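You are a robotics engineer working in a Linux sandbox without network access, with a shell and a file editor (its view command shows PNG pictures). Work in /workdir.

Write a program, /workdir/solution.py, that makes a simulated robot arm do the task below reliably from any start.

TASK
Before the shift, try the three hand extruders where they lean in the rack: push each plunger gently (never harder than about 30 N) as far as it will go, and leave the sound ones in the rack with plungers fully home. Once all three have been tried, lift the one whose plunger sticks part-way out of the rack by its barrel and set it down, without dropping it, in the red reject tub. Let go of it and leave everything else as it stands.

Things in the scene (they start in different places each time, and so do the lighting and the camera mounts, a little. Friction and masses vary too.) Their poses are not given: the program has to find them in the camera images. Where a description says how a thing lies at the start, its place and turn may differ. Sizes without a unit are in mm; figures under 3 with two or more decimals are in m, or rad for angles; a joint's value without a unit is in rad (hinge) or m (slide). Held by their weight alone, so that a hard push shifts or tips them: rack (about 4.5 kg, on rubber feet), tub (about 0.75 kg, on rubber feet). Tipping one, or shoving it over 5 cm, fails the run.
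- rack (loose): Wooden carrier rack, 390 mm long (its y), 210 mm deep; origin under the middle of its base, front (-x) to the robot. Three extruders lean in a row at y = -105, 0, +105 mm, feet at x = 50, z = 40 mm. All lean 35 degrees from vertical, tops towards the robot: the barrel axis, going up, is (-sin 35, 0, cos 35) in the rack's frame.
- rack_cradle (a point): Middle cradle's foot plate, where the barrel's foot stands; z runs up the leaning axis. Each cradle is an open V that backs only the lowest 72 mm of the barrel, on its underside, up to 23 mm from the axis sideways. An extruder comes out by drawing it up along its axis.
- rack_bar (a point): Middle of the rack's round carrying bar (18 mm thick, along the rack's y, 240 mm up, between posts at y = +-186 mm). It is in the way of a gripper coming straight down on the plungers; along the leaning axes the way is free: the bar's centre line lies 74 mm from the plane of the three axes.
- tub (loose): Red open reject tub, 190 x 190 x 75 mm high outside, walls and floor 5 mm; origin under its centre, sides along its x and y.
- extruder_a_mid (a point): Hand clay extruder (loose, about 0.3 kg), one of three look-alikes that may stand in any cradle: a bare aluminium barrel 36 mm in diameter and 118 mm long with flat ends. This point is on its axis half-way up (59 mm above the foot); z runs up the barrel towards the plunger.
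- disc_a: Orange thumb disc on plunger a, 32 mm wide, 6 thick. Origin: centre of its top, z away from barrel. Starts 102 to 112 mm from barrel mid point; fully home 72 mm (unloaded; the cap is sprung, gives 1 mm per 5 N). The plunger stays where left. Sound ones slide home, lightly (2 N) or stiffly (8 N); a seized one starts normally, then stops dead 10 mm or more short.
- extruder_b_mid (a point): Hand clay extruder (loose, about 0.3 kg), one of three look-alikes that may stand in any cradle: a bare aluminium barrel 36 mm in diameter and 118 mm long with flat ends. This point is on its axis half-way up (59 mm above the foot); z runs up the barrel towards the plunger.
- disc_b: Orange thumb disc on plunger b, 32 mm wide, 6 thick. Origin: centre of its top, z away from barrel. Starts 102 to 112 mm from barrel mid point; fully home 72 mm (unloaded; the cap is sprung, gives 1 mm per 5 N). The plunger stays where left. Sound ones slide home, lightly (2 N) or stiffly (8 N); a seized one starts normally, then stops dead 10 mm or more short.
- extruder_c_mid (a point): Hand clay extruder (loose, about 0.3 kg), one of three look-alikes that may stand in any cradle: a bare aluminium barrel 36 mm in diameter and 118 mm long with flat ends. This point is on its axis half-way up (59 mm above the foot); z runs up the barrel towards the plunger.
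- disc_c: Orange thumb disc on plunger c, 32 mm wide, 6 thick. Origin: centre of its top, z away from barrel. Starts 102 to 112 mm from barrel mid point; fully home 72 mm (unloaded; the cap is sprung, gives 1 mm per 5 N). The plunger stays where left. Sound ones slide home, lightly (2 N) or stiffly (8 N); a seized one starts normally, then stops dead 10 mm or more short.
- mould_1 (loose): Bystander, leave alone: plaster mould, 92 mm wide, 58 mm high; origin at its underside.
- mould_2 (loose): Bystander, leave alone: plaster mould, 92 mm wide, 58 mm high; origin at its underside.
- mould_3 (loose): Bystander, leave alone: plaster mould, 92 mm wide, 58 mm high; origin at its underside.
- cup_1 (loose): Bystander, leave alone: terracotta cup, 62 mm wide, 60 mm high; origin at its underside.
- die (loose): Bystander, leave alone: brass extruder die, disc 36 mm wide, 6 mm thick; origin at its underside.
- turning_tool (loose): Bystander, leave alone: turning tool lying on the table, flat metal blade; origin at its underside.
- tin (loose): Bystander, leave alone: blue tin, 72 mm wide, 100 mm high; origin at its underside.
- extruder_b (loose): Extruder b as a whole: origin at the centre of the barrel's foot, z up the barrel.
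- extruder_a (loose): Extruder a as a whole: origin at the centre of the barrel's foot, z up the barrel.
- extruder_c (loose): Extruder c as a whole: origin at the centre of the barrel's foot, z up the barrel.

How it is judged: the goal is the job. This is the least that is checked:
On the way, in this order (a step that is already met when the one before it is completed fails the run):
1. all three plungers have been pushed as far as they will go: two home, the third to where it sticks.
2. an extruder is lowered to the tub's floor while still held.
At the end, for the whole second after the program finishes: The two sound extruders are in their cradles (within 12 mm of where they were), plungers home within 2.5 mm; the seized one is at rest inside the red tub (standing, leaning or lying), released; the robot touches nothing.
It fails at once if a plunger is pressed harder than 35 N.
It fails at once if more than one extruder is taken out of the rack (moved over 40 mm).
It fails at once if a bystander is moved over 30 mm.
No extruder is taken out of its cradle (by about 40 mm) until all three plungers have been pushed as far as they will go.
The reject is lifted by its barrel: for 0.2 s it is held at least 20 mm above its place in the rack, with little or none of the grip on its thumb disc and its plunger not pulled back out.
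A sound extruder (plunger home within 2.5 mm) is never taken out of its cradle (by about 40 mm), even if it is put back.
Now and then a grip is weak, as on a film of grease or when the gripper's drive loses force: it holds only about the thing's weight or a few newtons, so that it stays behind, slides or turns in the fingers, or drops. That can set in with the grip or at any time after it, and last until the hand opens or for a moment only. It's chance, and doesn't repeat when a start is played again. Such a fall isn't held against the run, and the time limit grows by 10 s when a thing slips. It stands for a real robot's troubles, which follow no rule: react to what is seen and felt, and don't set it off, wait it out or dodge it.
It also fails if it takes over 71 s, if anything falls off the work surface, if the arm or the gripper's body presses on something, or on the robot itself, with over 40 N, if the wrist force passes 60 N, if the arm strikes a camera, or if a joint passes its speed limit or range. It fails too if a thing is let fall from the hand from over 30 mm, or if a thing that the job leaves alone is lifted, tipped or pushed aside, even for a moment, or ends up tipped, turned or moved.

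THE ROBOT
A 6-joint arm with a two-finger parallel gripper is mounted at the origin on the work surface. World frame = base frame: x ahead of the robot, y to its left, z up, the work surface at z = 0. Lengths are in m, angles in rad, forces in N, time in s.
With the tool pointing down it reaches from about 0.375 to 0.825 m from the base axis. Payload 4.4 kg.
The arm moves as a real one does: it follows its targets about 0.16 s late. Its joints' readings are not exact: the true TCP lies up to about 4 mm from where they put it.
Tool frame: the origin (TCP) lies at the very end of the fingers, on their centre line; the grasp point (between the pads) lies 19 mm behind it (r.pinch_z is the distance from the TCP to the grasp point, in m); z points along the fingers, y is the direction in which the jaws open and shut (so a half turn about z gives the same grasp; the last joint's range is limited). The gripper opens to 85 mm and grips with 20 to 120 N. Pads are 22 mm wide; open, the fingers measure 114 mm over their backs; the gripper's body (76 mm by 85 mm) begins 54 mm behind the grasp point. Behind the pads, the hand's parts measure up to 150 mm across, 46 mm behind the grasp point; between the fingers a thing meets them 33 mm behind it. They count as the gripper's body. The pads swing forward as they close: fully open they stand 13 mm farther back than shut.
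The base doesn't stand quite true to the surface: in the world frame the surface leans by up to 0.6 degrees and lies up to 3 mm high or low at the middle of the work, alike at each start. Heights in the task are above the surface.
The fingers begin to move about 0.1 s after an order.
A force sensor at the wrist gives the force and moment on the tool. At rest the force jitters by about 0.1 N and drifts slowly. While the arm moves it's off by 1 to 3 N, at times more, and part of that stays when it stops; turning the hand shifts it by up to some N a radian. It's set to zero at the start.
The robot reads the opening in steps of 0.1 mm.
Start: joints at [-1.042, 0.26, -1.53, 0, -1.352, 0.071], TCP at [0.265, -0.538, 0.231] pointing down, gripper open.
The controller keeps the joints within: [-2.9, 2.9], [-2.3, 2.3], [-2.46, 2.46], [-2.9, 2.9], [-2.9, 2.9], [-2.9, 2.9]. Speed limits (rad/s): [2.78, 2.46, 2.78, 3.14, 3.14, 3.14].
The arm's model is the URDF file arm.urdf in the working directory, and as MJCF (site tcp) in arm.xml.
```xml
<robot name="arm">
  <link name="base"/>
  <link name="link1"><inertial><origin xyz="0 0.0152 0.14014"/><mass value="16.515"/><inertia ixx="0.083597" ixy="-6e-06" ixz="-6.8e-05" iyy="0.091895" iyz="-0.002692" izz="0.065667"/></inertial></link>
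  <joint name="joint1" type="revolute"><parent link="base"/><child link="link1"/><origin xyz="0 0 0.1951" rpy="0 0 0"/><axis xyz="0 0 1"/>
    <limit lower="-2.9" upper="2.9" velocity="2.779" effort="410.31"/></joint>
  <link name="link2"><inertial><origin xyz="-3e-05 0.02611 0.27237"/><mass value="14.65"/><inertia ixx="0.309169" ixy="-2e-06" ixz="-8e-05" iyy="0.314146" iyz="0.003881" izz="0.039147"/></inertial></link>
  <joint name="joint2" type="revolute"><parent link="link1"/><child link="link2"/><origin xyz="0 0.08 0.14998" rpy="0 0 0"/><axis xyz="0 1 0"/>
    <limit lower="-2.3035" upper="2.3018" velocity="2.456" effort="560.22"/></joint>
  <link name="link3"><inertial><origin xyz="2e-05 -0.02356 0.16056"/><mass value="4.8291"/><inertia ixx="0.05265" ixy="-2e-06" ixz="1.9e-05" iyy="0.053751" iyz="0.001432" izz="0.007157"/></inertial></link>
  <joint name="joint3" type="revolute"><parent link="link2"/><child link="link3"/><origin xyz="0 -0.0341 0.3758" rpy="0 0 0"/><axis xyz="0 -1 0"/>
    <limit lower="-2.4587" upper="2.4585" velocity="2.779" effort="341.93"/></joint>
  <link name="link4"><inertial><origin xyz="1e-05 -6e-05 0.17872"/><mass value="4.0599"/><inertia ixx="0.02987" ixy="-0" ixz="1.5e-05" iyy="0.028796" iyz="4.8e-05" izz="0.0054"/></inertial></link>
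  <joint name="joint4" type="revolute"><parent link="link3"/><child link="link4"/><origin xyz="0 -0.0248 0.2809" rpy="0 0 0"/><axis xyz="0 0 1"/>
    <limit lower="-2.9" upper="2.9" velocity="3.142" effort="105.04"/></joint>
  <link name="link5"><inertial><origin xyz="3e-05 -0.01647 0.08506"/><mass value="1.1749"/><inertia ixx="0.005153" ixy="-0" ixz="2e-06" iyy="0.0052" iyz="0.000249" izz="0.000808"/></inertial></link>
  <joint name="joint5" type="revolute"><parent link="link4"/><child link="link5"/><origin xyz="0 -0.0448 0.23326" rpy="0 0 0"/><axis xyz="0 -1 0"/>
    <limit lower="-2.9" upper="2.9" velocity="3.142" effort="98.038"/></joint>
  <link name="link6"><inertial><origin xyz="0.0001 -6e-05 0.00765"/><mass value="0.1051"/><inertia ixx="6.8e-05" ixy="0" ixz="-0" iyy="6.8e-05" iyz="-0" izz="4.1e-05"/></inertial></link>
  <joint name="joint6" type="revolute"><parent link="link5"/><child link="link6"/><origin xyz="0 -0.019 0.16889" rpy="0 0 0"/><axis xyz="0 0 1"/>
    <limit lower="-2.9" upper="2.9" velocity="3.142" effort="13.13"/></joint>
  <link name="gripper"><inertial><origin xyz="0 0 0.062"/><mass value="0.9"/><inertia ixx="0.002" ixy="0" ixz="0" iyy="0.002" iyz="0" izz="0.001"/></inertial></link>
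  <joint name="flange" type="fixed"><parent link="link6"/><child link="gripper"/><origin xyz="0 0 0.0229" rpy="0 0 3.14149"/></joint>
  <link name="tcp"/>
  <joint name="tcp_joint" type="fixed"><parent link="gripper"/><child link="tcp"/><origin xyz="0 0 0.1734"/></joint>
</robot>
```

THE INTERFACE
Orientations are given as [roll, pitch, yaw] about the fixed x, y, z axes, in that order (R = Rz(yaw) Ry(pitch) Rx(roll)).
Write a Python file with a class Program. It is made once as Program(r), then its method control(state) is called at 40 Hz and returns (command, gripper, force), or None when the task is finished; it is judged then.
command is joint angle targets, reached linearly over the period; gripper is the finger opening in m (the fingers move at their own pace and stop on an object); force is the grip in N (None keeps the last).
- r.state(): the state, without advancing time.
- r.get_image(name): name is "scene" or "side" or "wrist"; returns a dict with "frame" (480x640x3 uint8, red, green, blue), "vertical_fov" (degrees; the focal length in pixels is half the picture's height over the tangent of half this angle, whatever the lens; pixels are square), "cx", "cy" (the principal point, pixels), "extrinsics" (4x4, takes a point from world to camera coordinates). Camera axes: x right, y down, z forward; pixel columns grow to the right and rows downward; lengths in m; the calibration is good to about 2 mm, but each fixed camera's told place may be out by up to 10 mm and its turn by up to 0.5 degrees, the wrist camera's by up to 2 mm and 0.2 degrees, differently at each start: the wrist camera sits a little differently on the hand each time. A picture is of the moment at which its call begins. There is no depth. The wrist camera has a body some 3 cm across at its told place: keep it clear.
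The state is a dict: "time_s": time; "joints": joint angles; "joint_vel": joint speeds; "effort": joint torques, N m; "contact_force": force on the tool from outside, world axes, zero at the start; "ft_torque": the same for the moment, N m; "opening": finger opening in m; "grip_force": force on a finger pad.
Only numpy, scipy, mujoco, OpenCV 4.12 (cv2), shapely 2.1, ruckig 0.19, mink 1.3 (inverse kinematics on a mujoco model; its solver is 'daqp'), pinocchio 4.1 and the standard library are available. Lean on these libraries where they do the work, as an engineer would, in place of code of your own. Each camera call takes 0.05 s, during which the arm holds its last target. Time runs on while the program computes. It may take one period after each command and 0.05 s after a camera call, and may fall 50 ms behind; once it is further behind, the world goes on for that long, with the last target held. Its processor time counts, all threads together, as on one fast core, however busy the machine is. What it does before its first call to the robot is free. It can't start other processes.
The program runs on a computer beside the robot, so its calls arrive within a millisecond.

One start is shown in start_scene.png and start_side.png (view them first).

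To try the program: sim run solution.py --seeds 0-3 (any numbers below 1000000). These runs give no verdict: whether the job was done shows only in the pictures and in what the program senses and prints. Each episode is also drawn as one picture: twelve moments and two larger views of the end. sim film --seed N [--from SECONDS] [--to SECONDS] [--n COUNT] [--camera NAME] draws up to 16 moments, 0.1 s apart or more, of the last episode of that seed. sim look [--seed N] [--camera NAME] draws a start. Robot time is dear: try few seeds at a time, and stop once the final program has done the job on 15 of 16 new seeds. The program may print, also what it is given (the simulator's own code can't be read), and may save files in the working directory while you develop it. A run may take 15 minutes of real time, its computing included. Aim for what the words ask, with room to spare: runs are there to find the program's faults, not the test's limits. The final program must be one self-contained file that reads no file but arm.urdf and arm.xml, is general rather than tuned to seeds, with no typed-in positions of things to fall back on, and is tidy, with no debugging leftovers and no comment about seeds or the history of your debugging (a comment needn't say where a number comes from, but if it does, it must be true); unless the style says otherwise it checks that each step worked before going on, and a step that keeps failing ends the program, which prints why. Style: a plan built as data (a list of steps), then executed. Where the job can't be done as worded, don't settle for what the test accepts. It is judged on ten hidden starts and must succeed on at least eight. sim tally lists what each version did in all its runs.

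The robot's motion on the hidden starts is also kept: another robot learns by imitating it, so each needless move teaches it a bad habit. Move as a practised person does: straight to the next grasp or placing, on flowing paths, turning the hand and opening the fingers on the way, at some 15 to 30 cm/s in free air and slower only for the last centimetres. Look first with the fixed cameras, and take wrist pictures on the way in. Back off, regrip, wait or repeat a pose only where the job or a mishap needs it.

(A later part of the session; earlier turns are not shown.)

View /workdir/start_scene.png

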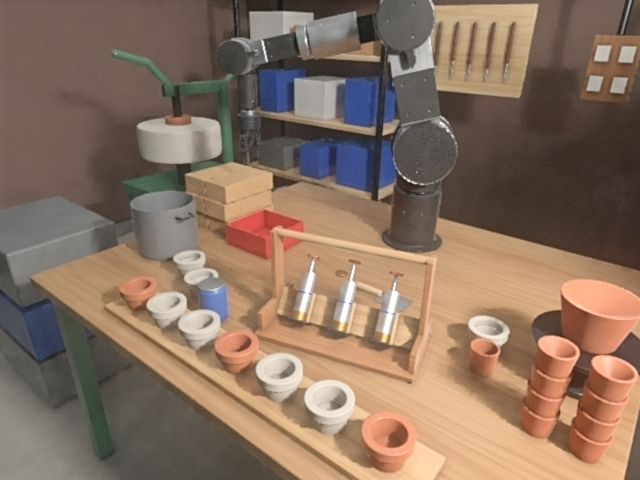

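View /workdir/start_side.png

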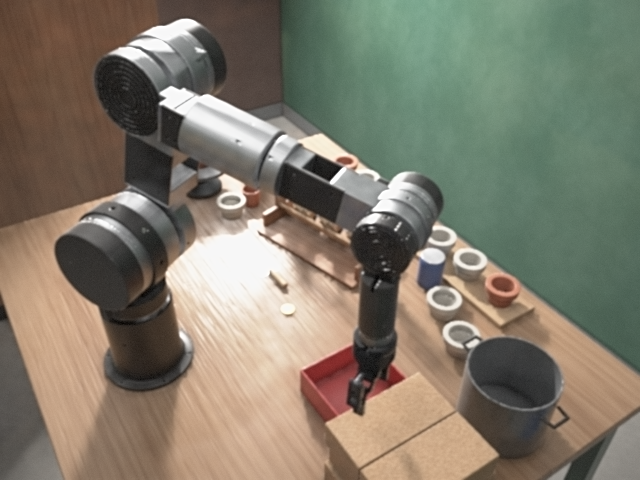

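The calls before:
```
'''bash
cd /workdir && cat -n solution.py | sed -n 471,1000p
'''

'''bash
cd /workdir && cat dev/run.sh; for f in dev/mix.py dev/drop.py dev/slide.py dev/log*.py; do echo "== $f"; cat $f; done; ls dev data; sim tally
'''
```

```text
   471	    def look(along, radius):
   472	        points = hold.foot + along * hold.axis + radius * arc + shifts[:, None]
   473	        return sample(cool, view.project(pose[:3] + points @ axes.T))
   474	
   475	    # The blue ring lies beyond the pads and the disc's rim behind them: a turn shifts them opposite ways.
   476	    ring = look(RING_AT, BARREL_R) - np.maximum(look(RING_AT - 0.009, BARREL_R), look(RING_AT + 0.009, BARREL_R))
   477	    disc = np.minimum(look(rim, DISC_R + 0.0012), 1) - look(rim, DISC_R - 0.0003)
   478	    ring, disc = np.median(ring, axis=1), np.median(disc, axis=1)
   479	    if ring.max() > 0.25 and disc.max() > 0.35:
   480	        return np.arctan2(shifts[ring.argmax(), 0] - shifts[disc.argmax(), 0], rim - RING_AT)
   481	
   482	    # Turned far, it hides its ring and shows the camera the face of its disc.
   483	    for turn, slide in product((-0.25, -0.45, -0.65), (0.0, 0.012)):
   484	        turned = hold.turned(turn)
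   485	        foot, axis = turned.placed(pose)
   486	        top = find_disc(view, foot + (length - slide) * axis, axis, 0.01)
   487	        if top is not None:
   488	            lever = ((top - pose[:3]) @ axes - PIVOT) * (1 - Y)
   489	            return turn + np.arcsin(np.cross(unit(turned.foot + length * turned.axis - PIVOT), unit(lever))[1])
   490	    return 0.0
   491	
   492	
   493	# ---------------------------------------------------------------- choosing a grip on a fallen extruder
   494	
   495	def obstacles(rack, tub, cradles):
   496	    """Boxes (axes, middle, half sizes): surface, arm's base, rack, the extruders in `cradles`, and tub."""
   497	    level, leaning, walls = rot_z(rack.yaw), rot_z(rack.yaw) @ np.c_[RACK_BACK, Y, RACK_UP], rot_z(tub.yaw)
   498	    wall = TUB_HALF - TUB_WALL / 2
   499	    boxes = [(level, rack.world(-0.1 * Z), (2.0, 2.0, 0.1)),
   500	             (np.eye(3), 0.2 * Z, (0.12, 0.12, 0.25)),
   501	             (level, rack.world(0.007 * Z), (0.105, 0.195, 0.007)),
   502	             (level, rack.world(0.24 * Z), (0.009, POST_Y, 0.009)),
   503	             (leaning, rack.on_axis(1, 0.034) - 0.015 * rack.back, (0.025, POST_Y, 0.038)),
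   504	             (walls, tub.world(rack.origin[2] * Z), (TUB_HALF, TUB_HALF, TUB_WALL))]
   505	    boxes += [(leaning, rack.on_axis(k, DISC_HOME / 2), (BARREL_R, BARREL_R, DISC_HOME / 2)) for k in cradles]
   506	    for side in (-1, 1):
   507	        boxes += [(level, rack.world(side * POST_Y * Y), (0.085, 0.008, 0.057)),
   508	                  (level, rack.world(side * POST_Y * Y), (0.02, 0.008, 0.252)),
   509	                  (walls, tub.world(side * wall * X), (TUB_WALL / 2, TUB_HALF, TUB_HEIGHT)),
   510	                  (walls, tub.world(side * wall * Y), (TUB_HALF, TUB_WALL / 2, TUB_HEIGHT))]
   511	    return boxes
   512	
   513	
   514	def hand_points(opening):
   515	    """Points on the outside of the fingers, their links, the gripper's body and the camera, in tool axes."""
   516	    half = opening / 2
   517	    sections = [(0.002, PAD_HALF, half + 0.007), (0.018, PAD_HALF, half + 0.014), (0.036, 0.014, half + 0.016),
   518	                (0.055, 0.014, half + 0.032), (0.08, 0.014, half + 0.036), (0.1, 0.014, 0.07)]
   519	    points = [(i * x, j * y, -back) for back, x, y in sections for i in (-1, 1) for j in (-1, 1)]
   520	    points += [(0.039 * np.cos(a), 0.043 * np.sin(a), -back)
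   521	               for back in (0.073, 0.11, 0.15) for a in np.arange(12) * np.pi / 6]
   522	    points += list(product((0.066, 0.083), (-0.018, 0.015), (-0.125, -0.157)))
   523	    return np.array(points)
   524	
   525	
   526	def clearance(points, boxes):
   527	    """The least distance to any box for each row of points; negative inside one."""
   528	    least = np.full(len(points), np.inf)
   529	    for axes, middle, half in boxes:
   530	        out = np.abs((points - middle) @ axes) - half
   531	        distance = np.linalg.norm(np.maximum(out, 0), axis=-1) + np.minimum(out.max(-1), 0)
   532	        least = np.minimum(least, distance.min(1))
   533	    return least
   534	
   535	
   536	def way_out(grasp, height):
   537	    """Poses from a grasp back along the fingers, then straight up to `height`."""
   538	    back = shifted(grasp, -WAY_IN * tool_axes(grasp)[:, 2])
   539	    return [back, shifted(back, max(height - back[2], 0.0) * Z)]
   540	
   541	
   542	def barrel_grips(foot, axis, length, boxes, yaw):
   543	    """Grips (pose, opening) across the barrel with room for the hand and its way in, the best first."""
   544	    across = unit(np.cross(axis, Z)) if axis[2] < 0.995 else unit(np.cross(axis, rot_z(yaw) @ X))
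   545	    spine = np.linspace(0, length, 12)
   546	    grips = []
   547	    for spin, lean in product(np.radians(np.arange(0, 360, 15)), np.radians(np.arange(-120, 121, 15))):
   548	        jaw = across * np.cos(spin) + np.cross(axis, across) * np.sin(spin)
   549	        fingers = np.cross(jaw, axis) * np.sin(lean) - axis * np.cos(lean)
   550	        tilt = np.arccos(np.clip(-fingers[2], -1, 1))
   551	        if tilt > np.radians(36):
   552	            continue
   553	        axes = np.c_[np.cross(jaw, fingers), jaw, fingers]
   554	        held = axis @ axes
   555	        pitch, stands = resting_pitch(held)
   556	        options = []
   557	        for along, depth, opening in product((0.045, 0.062, 0.085, 0.109), (0.009, 0.004), (JAWS_OPEN, 0.046)):
   558	            tip = foot + along * axis + depth * fingers
   559	            body = (foot + spine[:, None] * axis - tip) @ axes
   560	            if not ((BARREL_R * abs(held[0]) - body[:, 2] > THROAT) & (np.abs(body[:, 0]) < 0.06)).any():
   561	                awkward = 40 * (0.009 - depth) + 15 * (JAWS_OPEN - opening) + (0 if stands else 12 * abs(along - 0.062))
   562	                options.append((tip, opening, awkward))
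   563	        if not options or abs(pitch) > np.radians(36):
   564	            continue
   565	        way_in = np.array([-share * WAY_IN * fingers + rise * Z for share, rise in
   566	                           ((0, 0), (0.12, 0), (0.3, 0), (0.6, 0), (1, 0), (1, 0.04), (1, 0.08), (1, 0.12))])
   567	        swept = np.array([(tip + way_in[:, None] + hand_points(opening) @ axes.T).reshape(-1, 3)
   568	                          for tip, opening, _ in options])
   569	        for (tip, opening, awkward), room in zip(options, clearance(swept, boxes)):
   570	            pose = make_pose(tip, axes)
   571	            cost = 300 * max(0.007 - room, 0) + tilt + abs(pitch) + awkward + 0.15 * abs(pose[5] - yaw)
   572	            if room > -0.001:
   573	                grips.append((cost, pose, opening))
   574	    return [grip[1:] for grip in sorted(grips, key=lambda grip: grip[0])]
   575	
   576	
   577	# ---------------------------------------------------------------- moving
   578	
   579	class Arm:
   580	    """Kinematics. Where a joint's range runs out, the hand keeps its place and gives up its direction."""
   581	
   582	    def __init__(self):
   583	        self.model = mujoco.MjModel.from_xml_path("arm.xml")
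   584	        self.model.jnt_range[:] += [0.015, -0.015]
   585	        self.model.jnt_range[2, 1] = -ELBOW_STRETCHED
   586	        self.config = mink.Configuration(self.model)
   587	        self.task = mink.FrameTask("tcp", "site", position_cost=1.0, orientation_cost=0.1)
   588	        self.limits = [mink.ConfigurationLimit(self.model)]
   589	
   590	    def pose(self, joints):
   591	        self.config.update(joints)
   592	        tcp = self.config.get_transform_frame_to_world("tcp", "site")
   593	        return make_pose(tcp.translation(), tcp.rotation().as_matrix())
   594	
   595	    def solve(self, pose, joints, rounds=2, limited=True):
   596	        self.config.update(joints)
   597	        self.task.set_target(mink.SE3.from_rotation_and_translation(mink.SO3.from_matrix(tool_axes(pose)), pose[:3]))
   598	        for _ in range(rounds):
   599	            step = mink.solve_ik(self.config, [self.task], 1.0, "daqp", damping=1e-6,
   600	                                 limits=self.limits if limited else [])
   601	            self.config.integrate_inplace(step * min(1.0, 0.4 / max(np.abs(step).max(), 1e-9)), 1.0)
   602	        return self.config.q
   603	
   604	    def free_joints(self, pose):
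   605	        """The joint angles for a pose, elbow up, regardless of the joints' ranges."""
   606	        bearing = np.arctan2(pose[1], pose[0])
   607	        return self.solve(pose, np.array([bearing, -0.1, -2.2, 0.0, -0.9, bearing - pose[5]]), 8, limited=False)
   608	
   609	    def reaches(self, pose):
   610	        joints = self.free_joints(pose)
   611	        return (np.abs(self.pose(joints) - pose)[:3].max() < 0.001
   612	                and (joints > [-2.7, -2.1, -ELBOW_LIMIT, -2.0, -2.3, -2.7]).all()
   613	                and (joints < [2.7, 2.1, -2 * ELBOW_STRETCHED, 2.0, -0.2, 2.7]).all())
   614	
   615	    def easiest_pitch(self, pose):
   616	        """The pose's pitch, or the nearest steeper one that does not fold the elbow beyond its range."""
   617	        pose = pose.copy()
   618	        for _ in range(4):
   619	            excess = -self.free_joints(pose)[2] - ELBOW_LIMIT
   620	            if excess < 0.003:
   621	                break
   622	            pose[4] += excess
   623	        return pose[4]
   624	
   625	
   626	class Stroke:
   627	    """One smooth movement through poses, its corners rounded. Strokes that overlap in time add up."""
   628	
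   629	    def __init__(self, poses, speed, start, rounding):
   630	        scale = np.repeat([1, TURN_RADIUS], 3)
   631	        points = [poses[0]]
   632	        u = np.linspace(0, 1, 16)[:, None]
   633	        for before, corner, after in zip(poses, poses[1:], poses[2:]):
   634	            legs = [(end - corner) * min(0.5, rounding / max(np.linalg.norm((end - corner) * scale), 1e-9))
   635	                    for end in (before, after)]
   636	            points.extend(corner + legs[0] * (1 - u) ** 2 + legs[1] * u ** 2)
   637	        self.offsets = np.array(points + [poses[-1]]) - poses[0]
   638	        self.marks = np.r_[0, np.cumsum(np.linalg.norm(np.diff(self.offsets, axis=0) * scale, axis=1) + 1e-8)]
   639	        request = InputParameter(1)
   640	        request.target_position = [self.marks[-1]]
   641	        request.max_velocity, request.max_acceleration, request.max_jerk = [speed], [0.9], [8.0]
   642	        self.profile, self.start = Trajectory(1), start
   643	        Ruckig(1).calculate(request, self.profile)
   644	
   645	    def left(self, time):
   646	        return self.marks[-1] - self.profile.at_time(np.clip(time - self.start, 0, self.profile.duration))[0][0]
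   647	
   648	    def offset(self, time):
   649	        gone = self.marks[-1] - self.left(time)
   650	        return np.array([np.interp(gone, self.marks, column) for column in self.offsets.T])
   651	
   652	
   653	class Hand:
   654	    """Drives the hand and watches what it feels. Methods that take time are generators of commands."""
   655	
   656	    def __init__(self, robot):
   657	        self.arm, self.robot = Arm(), robot
   658	        self.forces = []
   659	        self.sense(robot.state())
   660	        self.joints = np.array(self.state["joints"])
   661	        self.base, self.strokes, self.clock = self.actual, [], 0.0
   662	        self.jaws = self.opening
   663	        self.gripped_at = None          # the opening at which the jaws last closed on the barrel
   664	        self.least_opening = None       # while something is held: a narrower opening means it has slipped
   665	        self.contact_until = 0.0        # until this time a force is expected, and is no knock
   666	
   667	    def sense(self, state):
   668	        self.state, self.opening = state, state["opening"]
   669	        self.forces = self.forces[-7:] + [np.array(state["contact_force"])]
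   670	
   671	    @property
   672	    def actual(self):
   673	        return self.arm.pose(np.array(self.state["joints"]))
   674	
   675	    @property
   676	    def velocity(self):
   677	        soon = np.array(self.state["joints"]) + DT * np.array(self.state["joint_vel"])
   678	        return (self.arm.pose(soon) - self.actual)[:3] / DT
   679	
   680	    @property
   681	    def goal(self):
   682	        return self.base + sum(stroke.offsets[-1] for stroke in self.strokes)
   683	
   684	    @property
   685	    def steady_force(self):
   686	        return np.mean(self.forces, axis=0)
   687	
   688	    def tick(self, periods=1):
   689	        force = np.linalg.norm(np.mean(self.forces[-2:], axis=0))
   690	        if self.least_opening and self.opening < self.least_opening:
   691	            raise Mishap("the extruder slipped from the fingers")
   692	        if force > BUMP and self.clock > self.contact_until:
   693	            raise Mishap(f"the hand ran into something ({force:.0f} N)")
   694	        self.clock += periods * DT
   695	        for stroke in [stroke for stroke in self.strokes if stroke.left(self.clock) < 1e-7]:
   696	            self.base = self.base + stroke.offsets[-1]
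   697	            self.strokes.remove(stroke)
   698	        wanted = self.arm.solve(self.base + sum(stroke.offset(self.clock) for stroke in self.strokes), self.joints)
   699	        rush = np.abs(wanted - self.joints).max() / (JOINT_SPEED * periods * DT)
   700	        self.joints = self.joints + (wanted - self.joints) / max(rush, 1.0)
   701	        yield self.joints, self.jaws, GRIP
   702	
   703	    def expect_contact(self):
   704	        self.contact_until = self.clock + 0.5
   705	
   706	    def stop(self):
   707	        """Give up the movement under way: yield to a knock, or else let the late arm run out smoothly."""
   708	        force = self.forces[-1]
   709	        if np.linalg.norm(force) > BUMP / 2:
   710	            self.base = shifted(self.actual, 0.01 * unit(force))
   711	        else:
   712	            self.base = (self.actual + self.arm.pose(self.joints)) / 2
   713	        self.strokes = []
   714	
   715	    def head_for(self, poses, speed, rounding=0.07):
   716	        self.strokes.append(Stroke([self.goal, *poses], speed, self.clock, rounding))
   717	        return self.strokes[-1]
   718	
   719	    def follow(self, stroke, left=0.0):
   720	        while stroke.left(self.clock) > left + 1e-7:
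   721	            yield from self.tick()
   722	
   723	    def move(self, poses, speed, left=0.0):
   724	        yield from self.follow(self.head_for(poses, speed), left)
   725	
   726	    def pause(self, seconds, until=lambda: False):
   727	        for _ in range(round(seconds / DT)):
   728	            if until():
   729	                return
   730	            yield from self.tick()
   731	
   732	    def glance(self):
   733	        """A wrist picture on the move: the target is set one period ahead, as it is held during the picture."""
   734	        yield from self.tick(2)
< truncated lines 265-283 >
...rce, 0.0)) / CAP_STIFFNESS - lead
   754	            self.base = shifted(self.base, direction * np.clip(room, LEAST_SPEED * DT, speed * DT))
   755	            yield from self.tick()
   756	        return None
   757	
   758	    def close_on_barrel(self):
   759	        self.jaws = 0.0
   760	        openings = []
   761	        while len(openings) < 8 or (np.ptp(openings[-3:]) > 0.0003 and len(openings) < 60):
   762	            self.expect_contact()
   763	            yield from self.tick()
   764	            openings.append(self.opening)
   765	        if not ON_BARREL < self.opening < 2 * BARREL_R + 0.003:
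   766	            raise Mishap(f"the jaws closed to {self.opening * 1000:.0f} mm, which is not the barrel")
   767	        self.gripped_at, self.least_opening = self.opening, ON_BARREL
   768	
   769	    def release(self, opening):
   770	        self.least_opening, self.jaws = None, opening
   771	        yield from self.pause(0.8, until=lambda: self.opening > 2 * BARREL_R + 0.004)
   772	
   773	
   774	# ---------------------------------------------------------------- the job
   775	
   776	class Program:
   777	    def __init__(self, robot):
   778	        self.robot, self.hand = robot, Hand(robot)
   779	        self.rack = self.tub = None
   780	        self.discs, self.stops = {}, {}     # by cradle: where its disc was seen, and where it was felt to stop
   781	        self.reject = self.length = None    # the seized extruder's cradle, and its length from foot to disc
   782	        self.hold = None                    # how it sits in the hand
   783	        self.grasp = None                   # the pose at which it is gripped in its cradle
   784	        self.fallen = None                  # (view, foot, axis) after a fall
   785	        self.rest = None                    # (foot, axis) once it has been lowered to the tub's floor
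   786	        self.step = None
   787	        self.commands = self.execute(PLAN)
   788	
   789	    def control(self, state):
   790	        self.hand.sense(state)
   791	        return next(self.commands, None)
   792	
   793	    def execute(self, plan):
   794	        """Run the steps in turn. A step that returns a plan replaces the remaining steps with it."""
   795	        failures = Counter()
   796	        while plan:
   797	            step, *plan = plan
   798	            self.step, *arguments = step
   799	            try:
   800	                instead = yield from getattr(self, self.step)(*arguments)
   801	                plan = plan if instead is None else instead
   802	            except Mishap as mishap:
   803	                self.hand.stop()
   804	                self.hand.expect_contact()
   805	                self.hand.least_opening = None
   806	                failures[step] += 1
   807	                print(f"{self.hand.state['time_s']:.1f} s, {self.step}: {mishap}")
   808	                if failures[step] >= TRIES:
   809	                    print(f"Giving up: {self.step} has failed {TRIES} times.")
   810	                    yield from self.hand.tick()
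   811	                    return
   812	                plan = self.remedy(step, plan)
   813	        print(f"Done: the extruder from cradle {self.reject + 1} is in the tub.")
   814	
   815	    def remedy(self, step, rest):
   816	        """The plan to go on with after `step` has failed."""
   817	        name = step[0]
   818	        if name in ("survey", "stand_off", "find_fallen"):
   819	            return [step, *rest]
   820	        if name == "try_plunger":
   821	            return [("stand_off", step[1]), (name, step[1], HIGH_HOVER), *rest]
   822	        if name == "single_out":
   823	            again = [[("stand_off", cradle), ("try_plunger", cradle, HIGH_HOVER)] for cradle in (2, 1, 0)]
   824	            return [*sum(again, []), step, *rest]
   825	        return [("take_stock",)]
   826	
   827	    # ------------------------------------------------------------ trying the plungers
   828	
   829	    def survey(self):
   830	        """Find the rack and the tub with the fixed cameras."""
   831	        yield from self.hand.tick()
   832	        scene, side = (View(self.robot.get_image(name)) for name in ("scene", "side"))
   833	        self.rack, self.tub = find_rack(scene), find_tub([scene, side])
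   834	        if self.tub is None:
   835	            raise Mishap("the red tub is not to be seen")
   836	
   837	    def on_axis(self, cradle, along):
   838	        """A point on an extruder's axis, as exactly as that is known."""
   839	        point = self.discs.get(cradle, self.rack.on_axis(cradle, along))
   840	        return point + (along - self.rack.along(point)) * self.rack.up
   841	
   842	    def rack_pose(self, cradle, along, pitch=None):
   843	        """The fingertips on an extruder's axis, pointing down it as nearly as the elbow allows.
   844	
   845	        A hand that has to stand steeper comes nearer the bar, and is set off a little to the other side.
   846	        """
   847	        pose = np.r_[self.on_axis(cradle, along), 0.0, -LEAN, self.rack.yaw]
   848	        pose[4] = self.hand.arm.easiest_pitch(shifted(pose, -0.004 * self.rack.back)) if pitch is None else pitch
   849	        return shifted(pose, -min(0.005, 0.03 * (pose[4] + LEAN)) * self.rack.back)
   850	
   851	    def round_the_post(self, start, end):
   852	        """The via pose, if one is needed, that keeps a move between two poses in front of the rack's near post."""
   853	        a, b = self.rack.local(start[:3]), self.rack.local(end[:3])
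   854	        gate = -POST_Y - 0.04
   855	        if (a[1] - gate) * (b[1] - gate) >= 0:
   856	            return []
   857	        share = (gate - a[1]) / (b[1] - a[1])
   858	        excess = a[0] + share * (b[0] - a[0]) - LANE_X
   859	        return [shifted(start + share * (end - start), -excess * rot_z(self.rack.yaw) @ X)] if excess > 0.005 else []
   860	
   861	    def back_off(self, along, left):
   862	        """Rise along the rack's axes to `along`, going on when `left` remains."""
   863	        rise = along - self.rack.along(self.hand.goal[:3])
   864	        if rise > 0:
   865	            yield from self.hand.move([shifted(self.hand.goal, rise * self.rack.up)], FAST, left(rise))
   866	
   867	    def sight_disc(self, view, cradle):
   868	        heights = [self.rack.along(self.stops[cradle])] if cradle in self.stops else []
   869	        for along in heights + [DISC_START]:
   870	            centre = find_disc(view, self.on_axis(cradle, along), self.rack.up, 0.02 if self.discs else 0.045,
   871	                               self.hand.velocity)
   872	            if centre is not None:
   873	                return centre
   874	        return None
   875	
   876	    def note_disc(self, cradle, centre):
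   877	        """Correct the rack's place from the discs seen so far, and its turn once all three have been."""
   878	        self.discs[cradle] = centre
   879	        cradles = sorted(self.discs)
   880	        centres = np.array([self.discs[k] for k in cradles])
   881	
   882	        def feet():
   883	            return centres - np.outer(centres[:, 2] - RACK_FEET[0, 2], self.rack.up / RACK_UP[2])
   884	
   885	        if len(cradles) == 3:
   886	            row = feet()[-1] - feet()[0]
   887	            self.rack.yaw = (self.rack.yaw + np.arctan2(-row[0], row[1])) / 2
   888	        self.rack.origin = self.rack.origin + (feet() - self.rack.world(RACK_FEET[cradles])).mean(0)
   889	
   890	    def try_plunger(self, cradle, hover):
   891	        """Sight the disc on the way in, push it with shut fingers until it stops, and note where that is."""
   892	        hand = self.hand
   893	        hand.jaws = 0.0
   894	        if self.stops:
   895	            yield from self.back_off(hover, left=lambda rise: rise - 0.008)
   896	        above = self.rack_pose(cradle, hover)
   897	        approach = hand.head_for([*self.round_the_post(hand.goal, above), above], FAST, rounding=0.12)
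   898	        yield from hand.follow(approach, left=0.05)
   899	        centre = self.sight_disc((yield from hand.glance()), cradle)
   900	        if centre is None:
   901	            raise Mishap(f"no thumb disc seen in cradle {cradle + 1}")
   902	        self.note_disc(cradle, centre)
   903	        top = max(self.rack.along(centre), self.rack.along(self.stops.get(cradle, centre)))
   904	        pitch = self.rack_pose(cradle, top + 0.01)[4]
   905	        tip = PAD_HALF * np.sin(pitch + LEAN)   # a tilted fingertip leads with its edge
   906	        yield from hand.follow(approach, left=0.03)
   907	        yield from hand.pause(1.0, until=lambda: hand.opening < 0.015)
   908	
   909	        zero, up = hand.steady_force, self.rack.up
   910	        yield from hand.move([self.rack_pose(cradle, top + tip + 0.005, pitch)], NEAR)
   911	        yield from hand.follow(approach)
   912	        force = yield from hand.press(-up, PUSH_SPEED, PUSH_DONE, top - DISC_HOME + 0.022, zero)
   913	        if force is None:
   914	            raise Mishap(f"the plunger in cradle {cradle + 1} was not felt to stop")
   915	        self.stops[cradle] = centre + up * ((hand.actual[:3] - centre) @ up - tip + force / CAP_STIFFNESS)
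   916	
   917	    def single_out(self):
   918	        """Two plungers must have gone home alike, and the third have stopped clearly short of them."""
   919	        yield from self.hand.tick()
   920	        heights = self.rack.along(np.array([self.stops[k] for k in range(3)]))
   921	        low, middle, high = np.sort(heights)
   922	        if middle - low > 0.005 or high - middle < 0.0055 or abs(low - DISC_HOME) > 0.014:
   923	            raise Mishap(f"the plungers stop at {np.round(heights * 1000)} mm: not two home and one short")
   924	        self.rack.origin = self.rack.origin + ((low + middle) / 2 - DISC_HOME) * self.rack.up
   925	        self.reject = int(heights.argmax())
   926	        self.length = self.rack.along(self.stops[self.reject])
   927	        print(f"The plungers stop {np.round((heights - (low + middle) / 2) * 1000, 1)} mm short of home.")
   928	
   929	    # ------------------------------------------------------------ taking the reject to the tub
   930	
   931	    def take_hold(self, foot, axis):
   932	        yield from self.hand.close_on_barrel()
   933	        pose = self.hand.goal
   934	        axes = tool_axes(pose)
   935	        held = unit(axis @ axes * (1 - Y))
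   936	        self.hold = Hold((foot - pose[:3]) @ axes * (1 - Y), held, OVERLAP if resting_pitch(held)[1] else SMALL_SLIDE)
   937	
   938	    def grip_in_rack(self):
   939	        """Pass the open fingers over the disc, sighting it once more on the way, and close them on the barrel."""
   940	        hand, up, stop = self.hand, self.rack.up, self.stops[self.reject]
   941	        along = max(self.length - THROAT, BARREL_LEN - OVERLAP)
   942	        along += 0.015 * (self.rack_pose(self.reject, along)[4] + LEAN)     # keeps the camera off the bar
   943	        self.grasp = self.rack_pose(self.reject, along)
   944	        elsewhere = np.linalg.norm(hand.goal[:3] - stop) > 0.05
   945	        over = self.length + (0.018 if elsewhere else 0.007)
   946	        yield from self.back_off(over, left=lambda rise: rise - 0.004)
   947	        hand.jaws = JAWS_OPEN
   948	        if elsewhere:
   949	            yield from hand.move([self.rack_pose(self.reject, over)], FAST, left=0.012)
   950	        yield from hand.pause(1.0, until=lambda: hand.opening > 0.03)
   951	
   952	        descent = hand.head_for([self.grasp], NEAR)
   953	        yield from hand.follow(descent, left=0.034)
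   954	        view = yield from hand.glance()
   955	        centre = find_disc(view, stop, up, 0.014, hand.velocity)
   956	        print("regrasp look", None if centre is None else (1000 * (centre - stop) @ np.c_[self.rack.back, np.cross(up, self.rack.back), up]).round(1),
   957	              None if centre is None else (1000 * (view.hit(view.project(centre), stop, up) - stop) @ np.c_[self.rack.back, np.cross(up, self.rack.back)]).round(1), np.linalg.norm(hand.velocity).round(2))
   958	        if centre is not None and abs((centre - stop) @ up) < 0.012:
   959	            self.discs[self.reject] = self.stops[self.reject] = view.hit(view.project(centre), stop, up)
   960	            self.grasp = self.rack_pose(self.reject, along)
   961	        yield from hand.move([self.grasp], NEAR)
   962	        yield from hand.follow(descent)
   963	        yield from hand.pause(0.075)
   964	        yield from self.take_hold(self.on_axis(self.reject, 0.0), up)
   965	
   966	    def draw_out(self):
   967	        """Draw the extruder up its axis until its foot is past the cradle, easing it off the cradle's sides."""
   968	        drawn = shifted(self.grasp, DRAW_LENGTH * self.rack.up + 0.003 * self.rack.back)
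   969	        pose = self.hold.pose_for(self.hold.placed(drawn)[0], self.hand.arm.easiest_pitch(drawn), drawn[5])
   970	        yield from self.hand.move([pose], DRAW, left=0.02)
   971	
   972	    def placing(self):
   973	        """The pose at which the extruder rests in the middle of the tub: standing, or lying along a diagonal."""
   974	        pitch, stands = resting_pitch(self.hold.axis)
   975	        yaw, bearing = self.hand.goal[5], np.arctan2(self.tub.origin[1], self.tub.origin[0])
   976	        floor = self.tub.origin + (self.rack.origin[2] + TUB_WALL) * Z
   977	        yaws = yaw + np.arange(8) * np.pi / 4 if stands else self.tub.yaw + (np.arange(4) + 0.5) * np.pi / 2
   978	        for heading in sorted(bearing + wrap(yaws - bearing), key=lambda heading: abs(heading - yaw)):
   979	            axis = self.hold.placed(np.r_[0, 0, 0, 0, pitch, heading])[1]
   980	            foot = floor if stands else floor + BARREL_R * Z - axis * self.length / 2
   981	            pose = self.hold.pose_for(foot, pitch, heading)
   982	            if self.hand.arm.reaches(pose):
   983	                return pose
   984	        raise Mishap("the tub is out of reach with this grip")
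   985	
   986	    def way_to_tub(self):
   987	        """Poses out in front of the rack, over the tub's wall and down to near its floor."""
   988	        here, place = self.hand.goal, self.placing()
   989	        height = CARRY_HEIGHT + self.hold.slack
   990	        over = shifted(place, (height - TUB_WALL) * Z)
   991	        _, y, _ = self.rack.local(here[:3])
   992	        out = []
   993	        if not resting_pitch(self.hold.axis)[1]:
   994	            over[2] = max(over[2], here[2])
   995	        elif self.grasp is not None and y > -POST_Y:
   996	            lane = self.rack.world(np.array([LANE_X, y - 0.05, height]))
   997	            out = [self.hold.pose_for(lane, *place[4:])]
   998	        return [*out, *self.round_the_post([here, *out][-1], over), over, shifted(place, (self.hold.slack + 0.002) * Z)]
   999	
  1000	    def carry(self):
```

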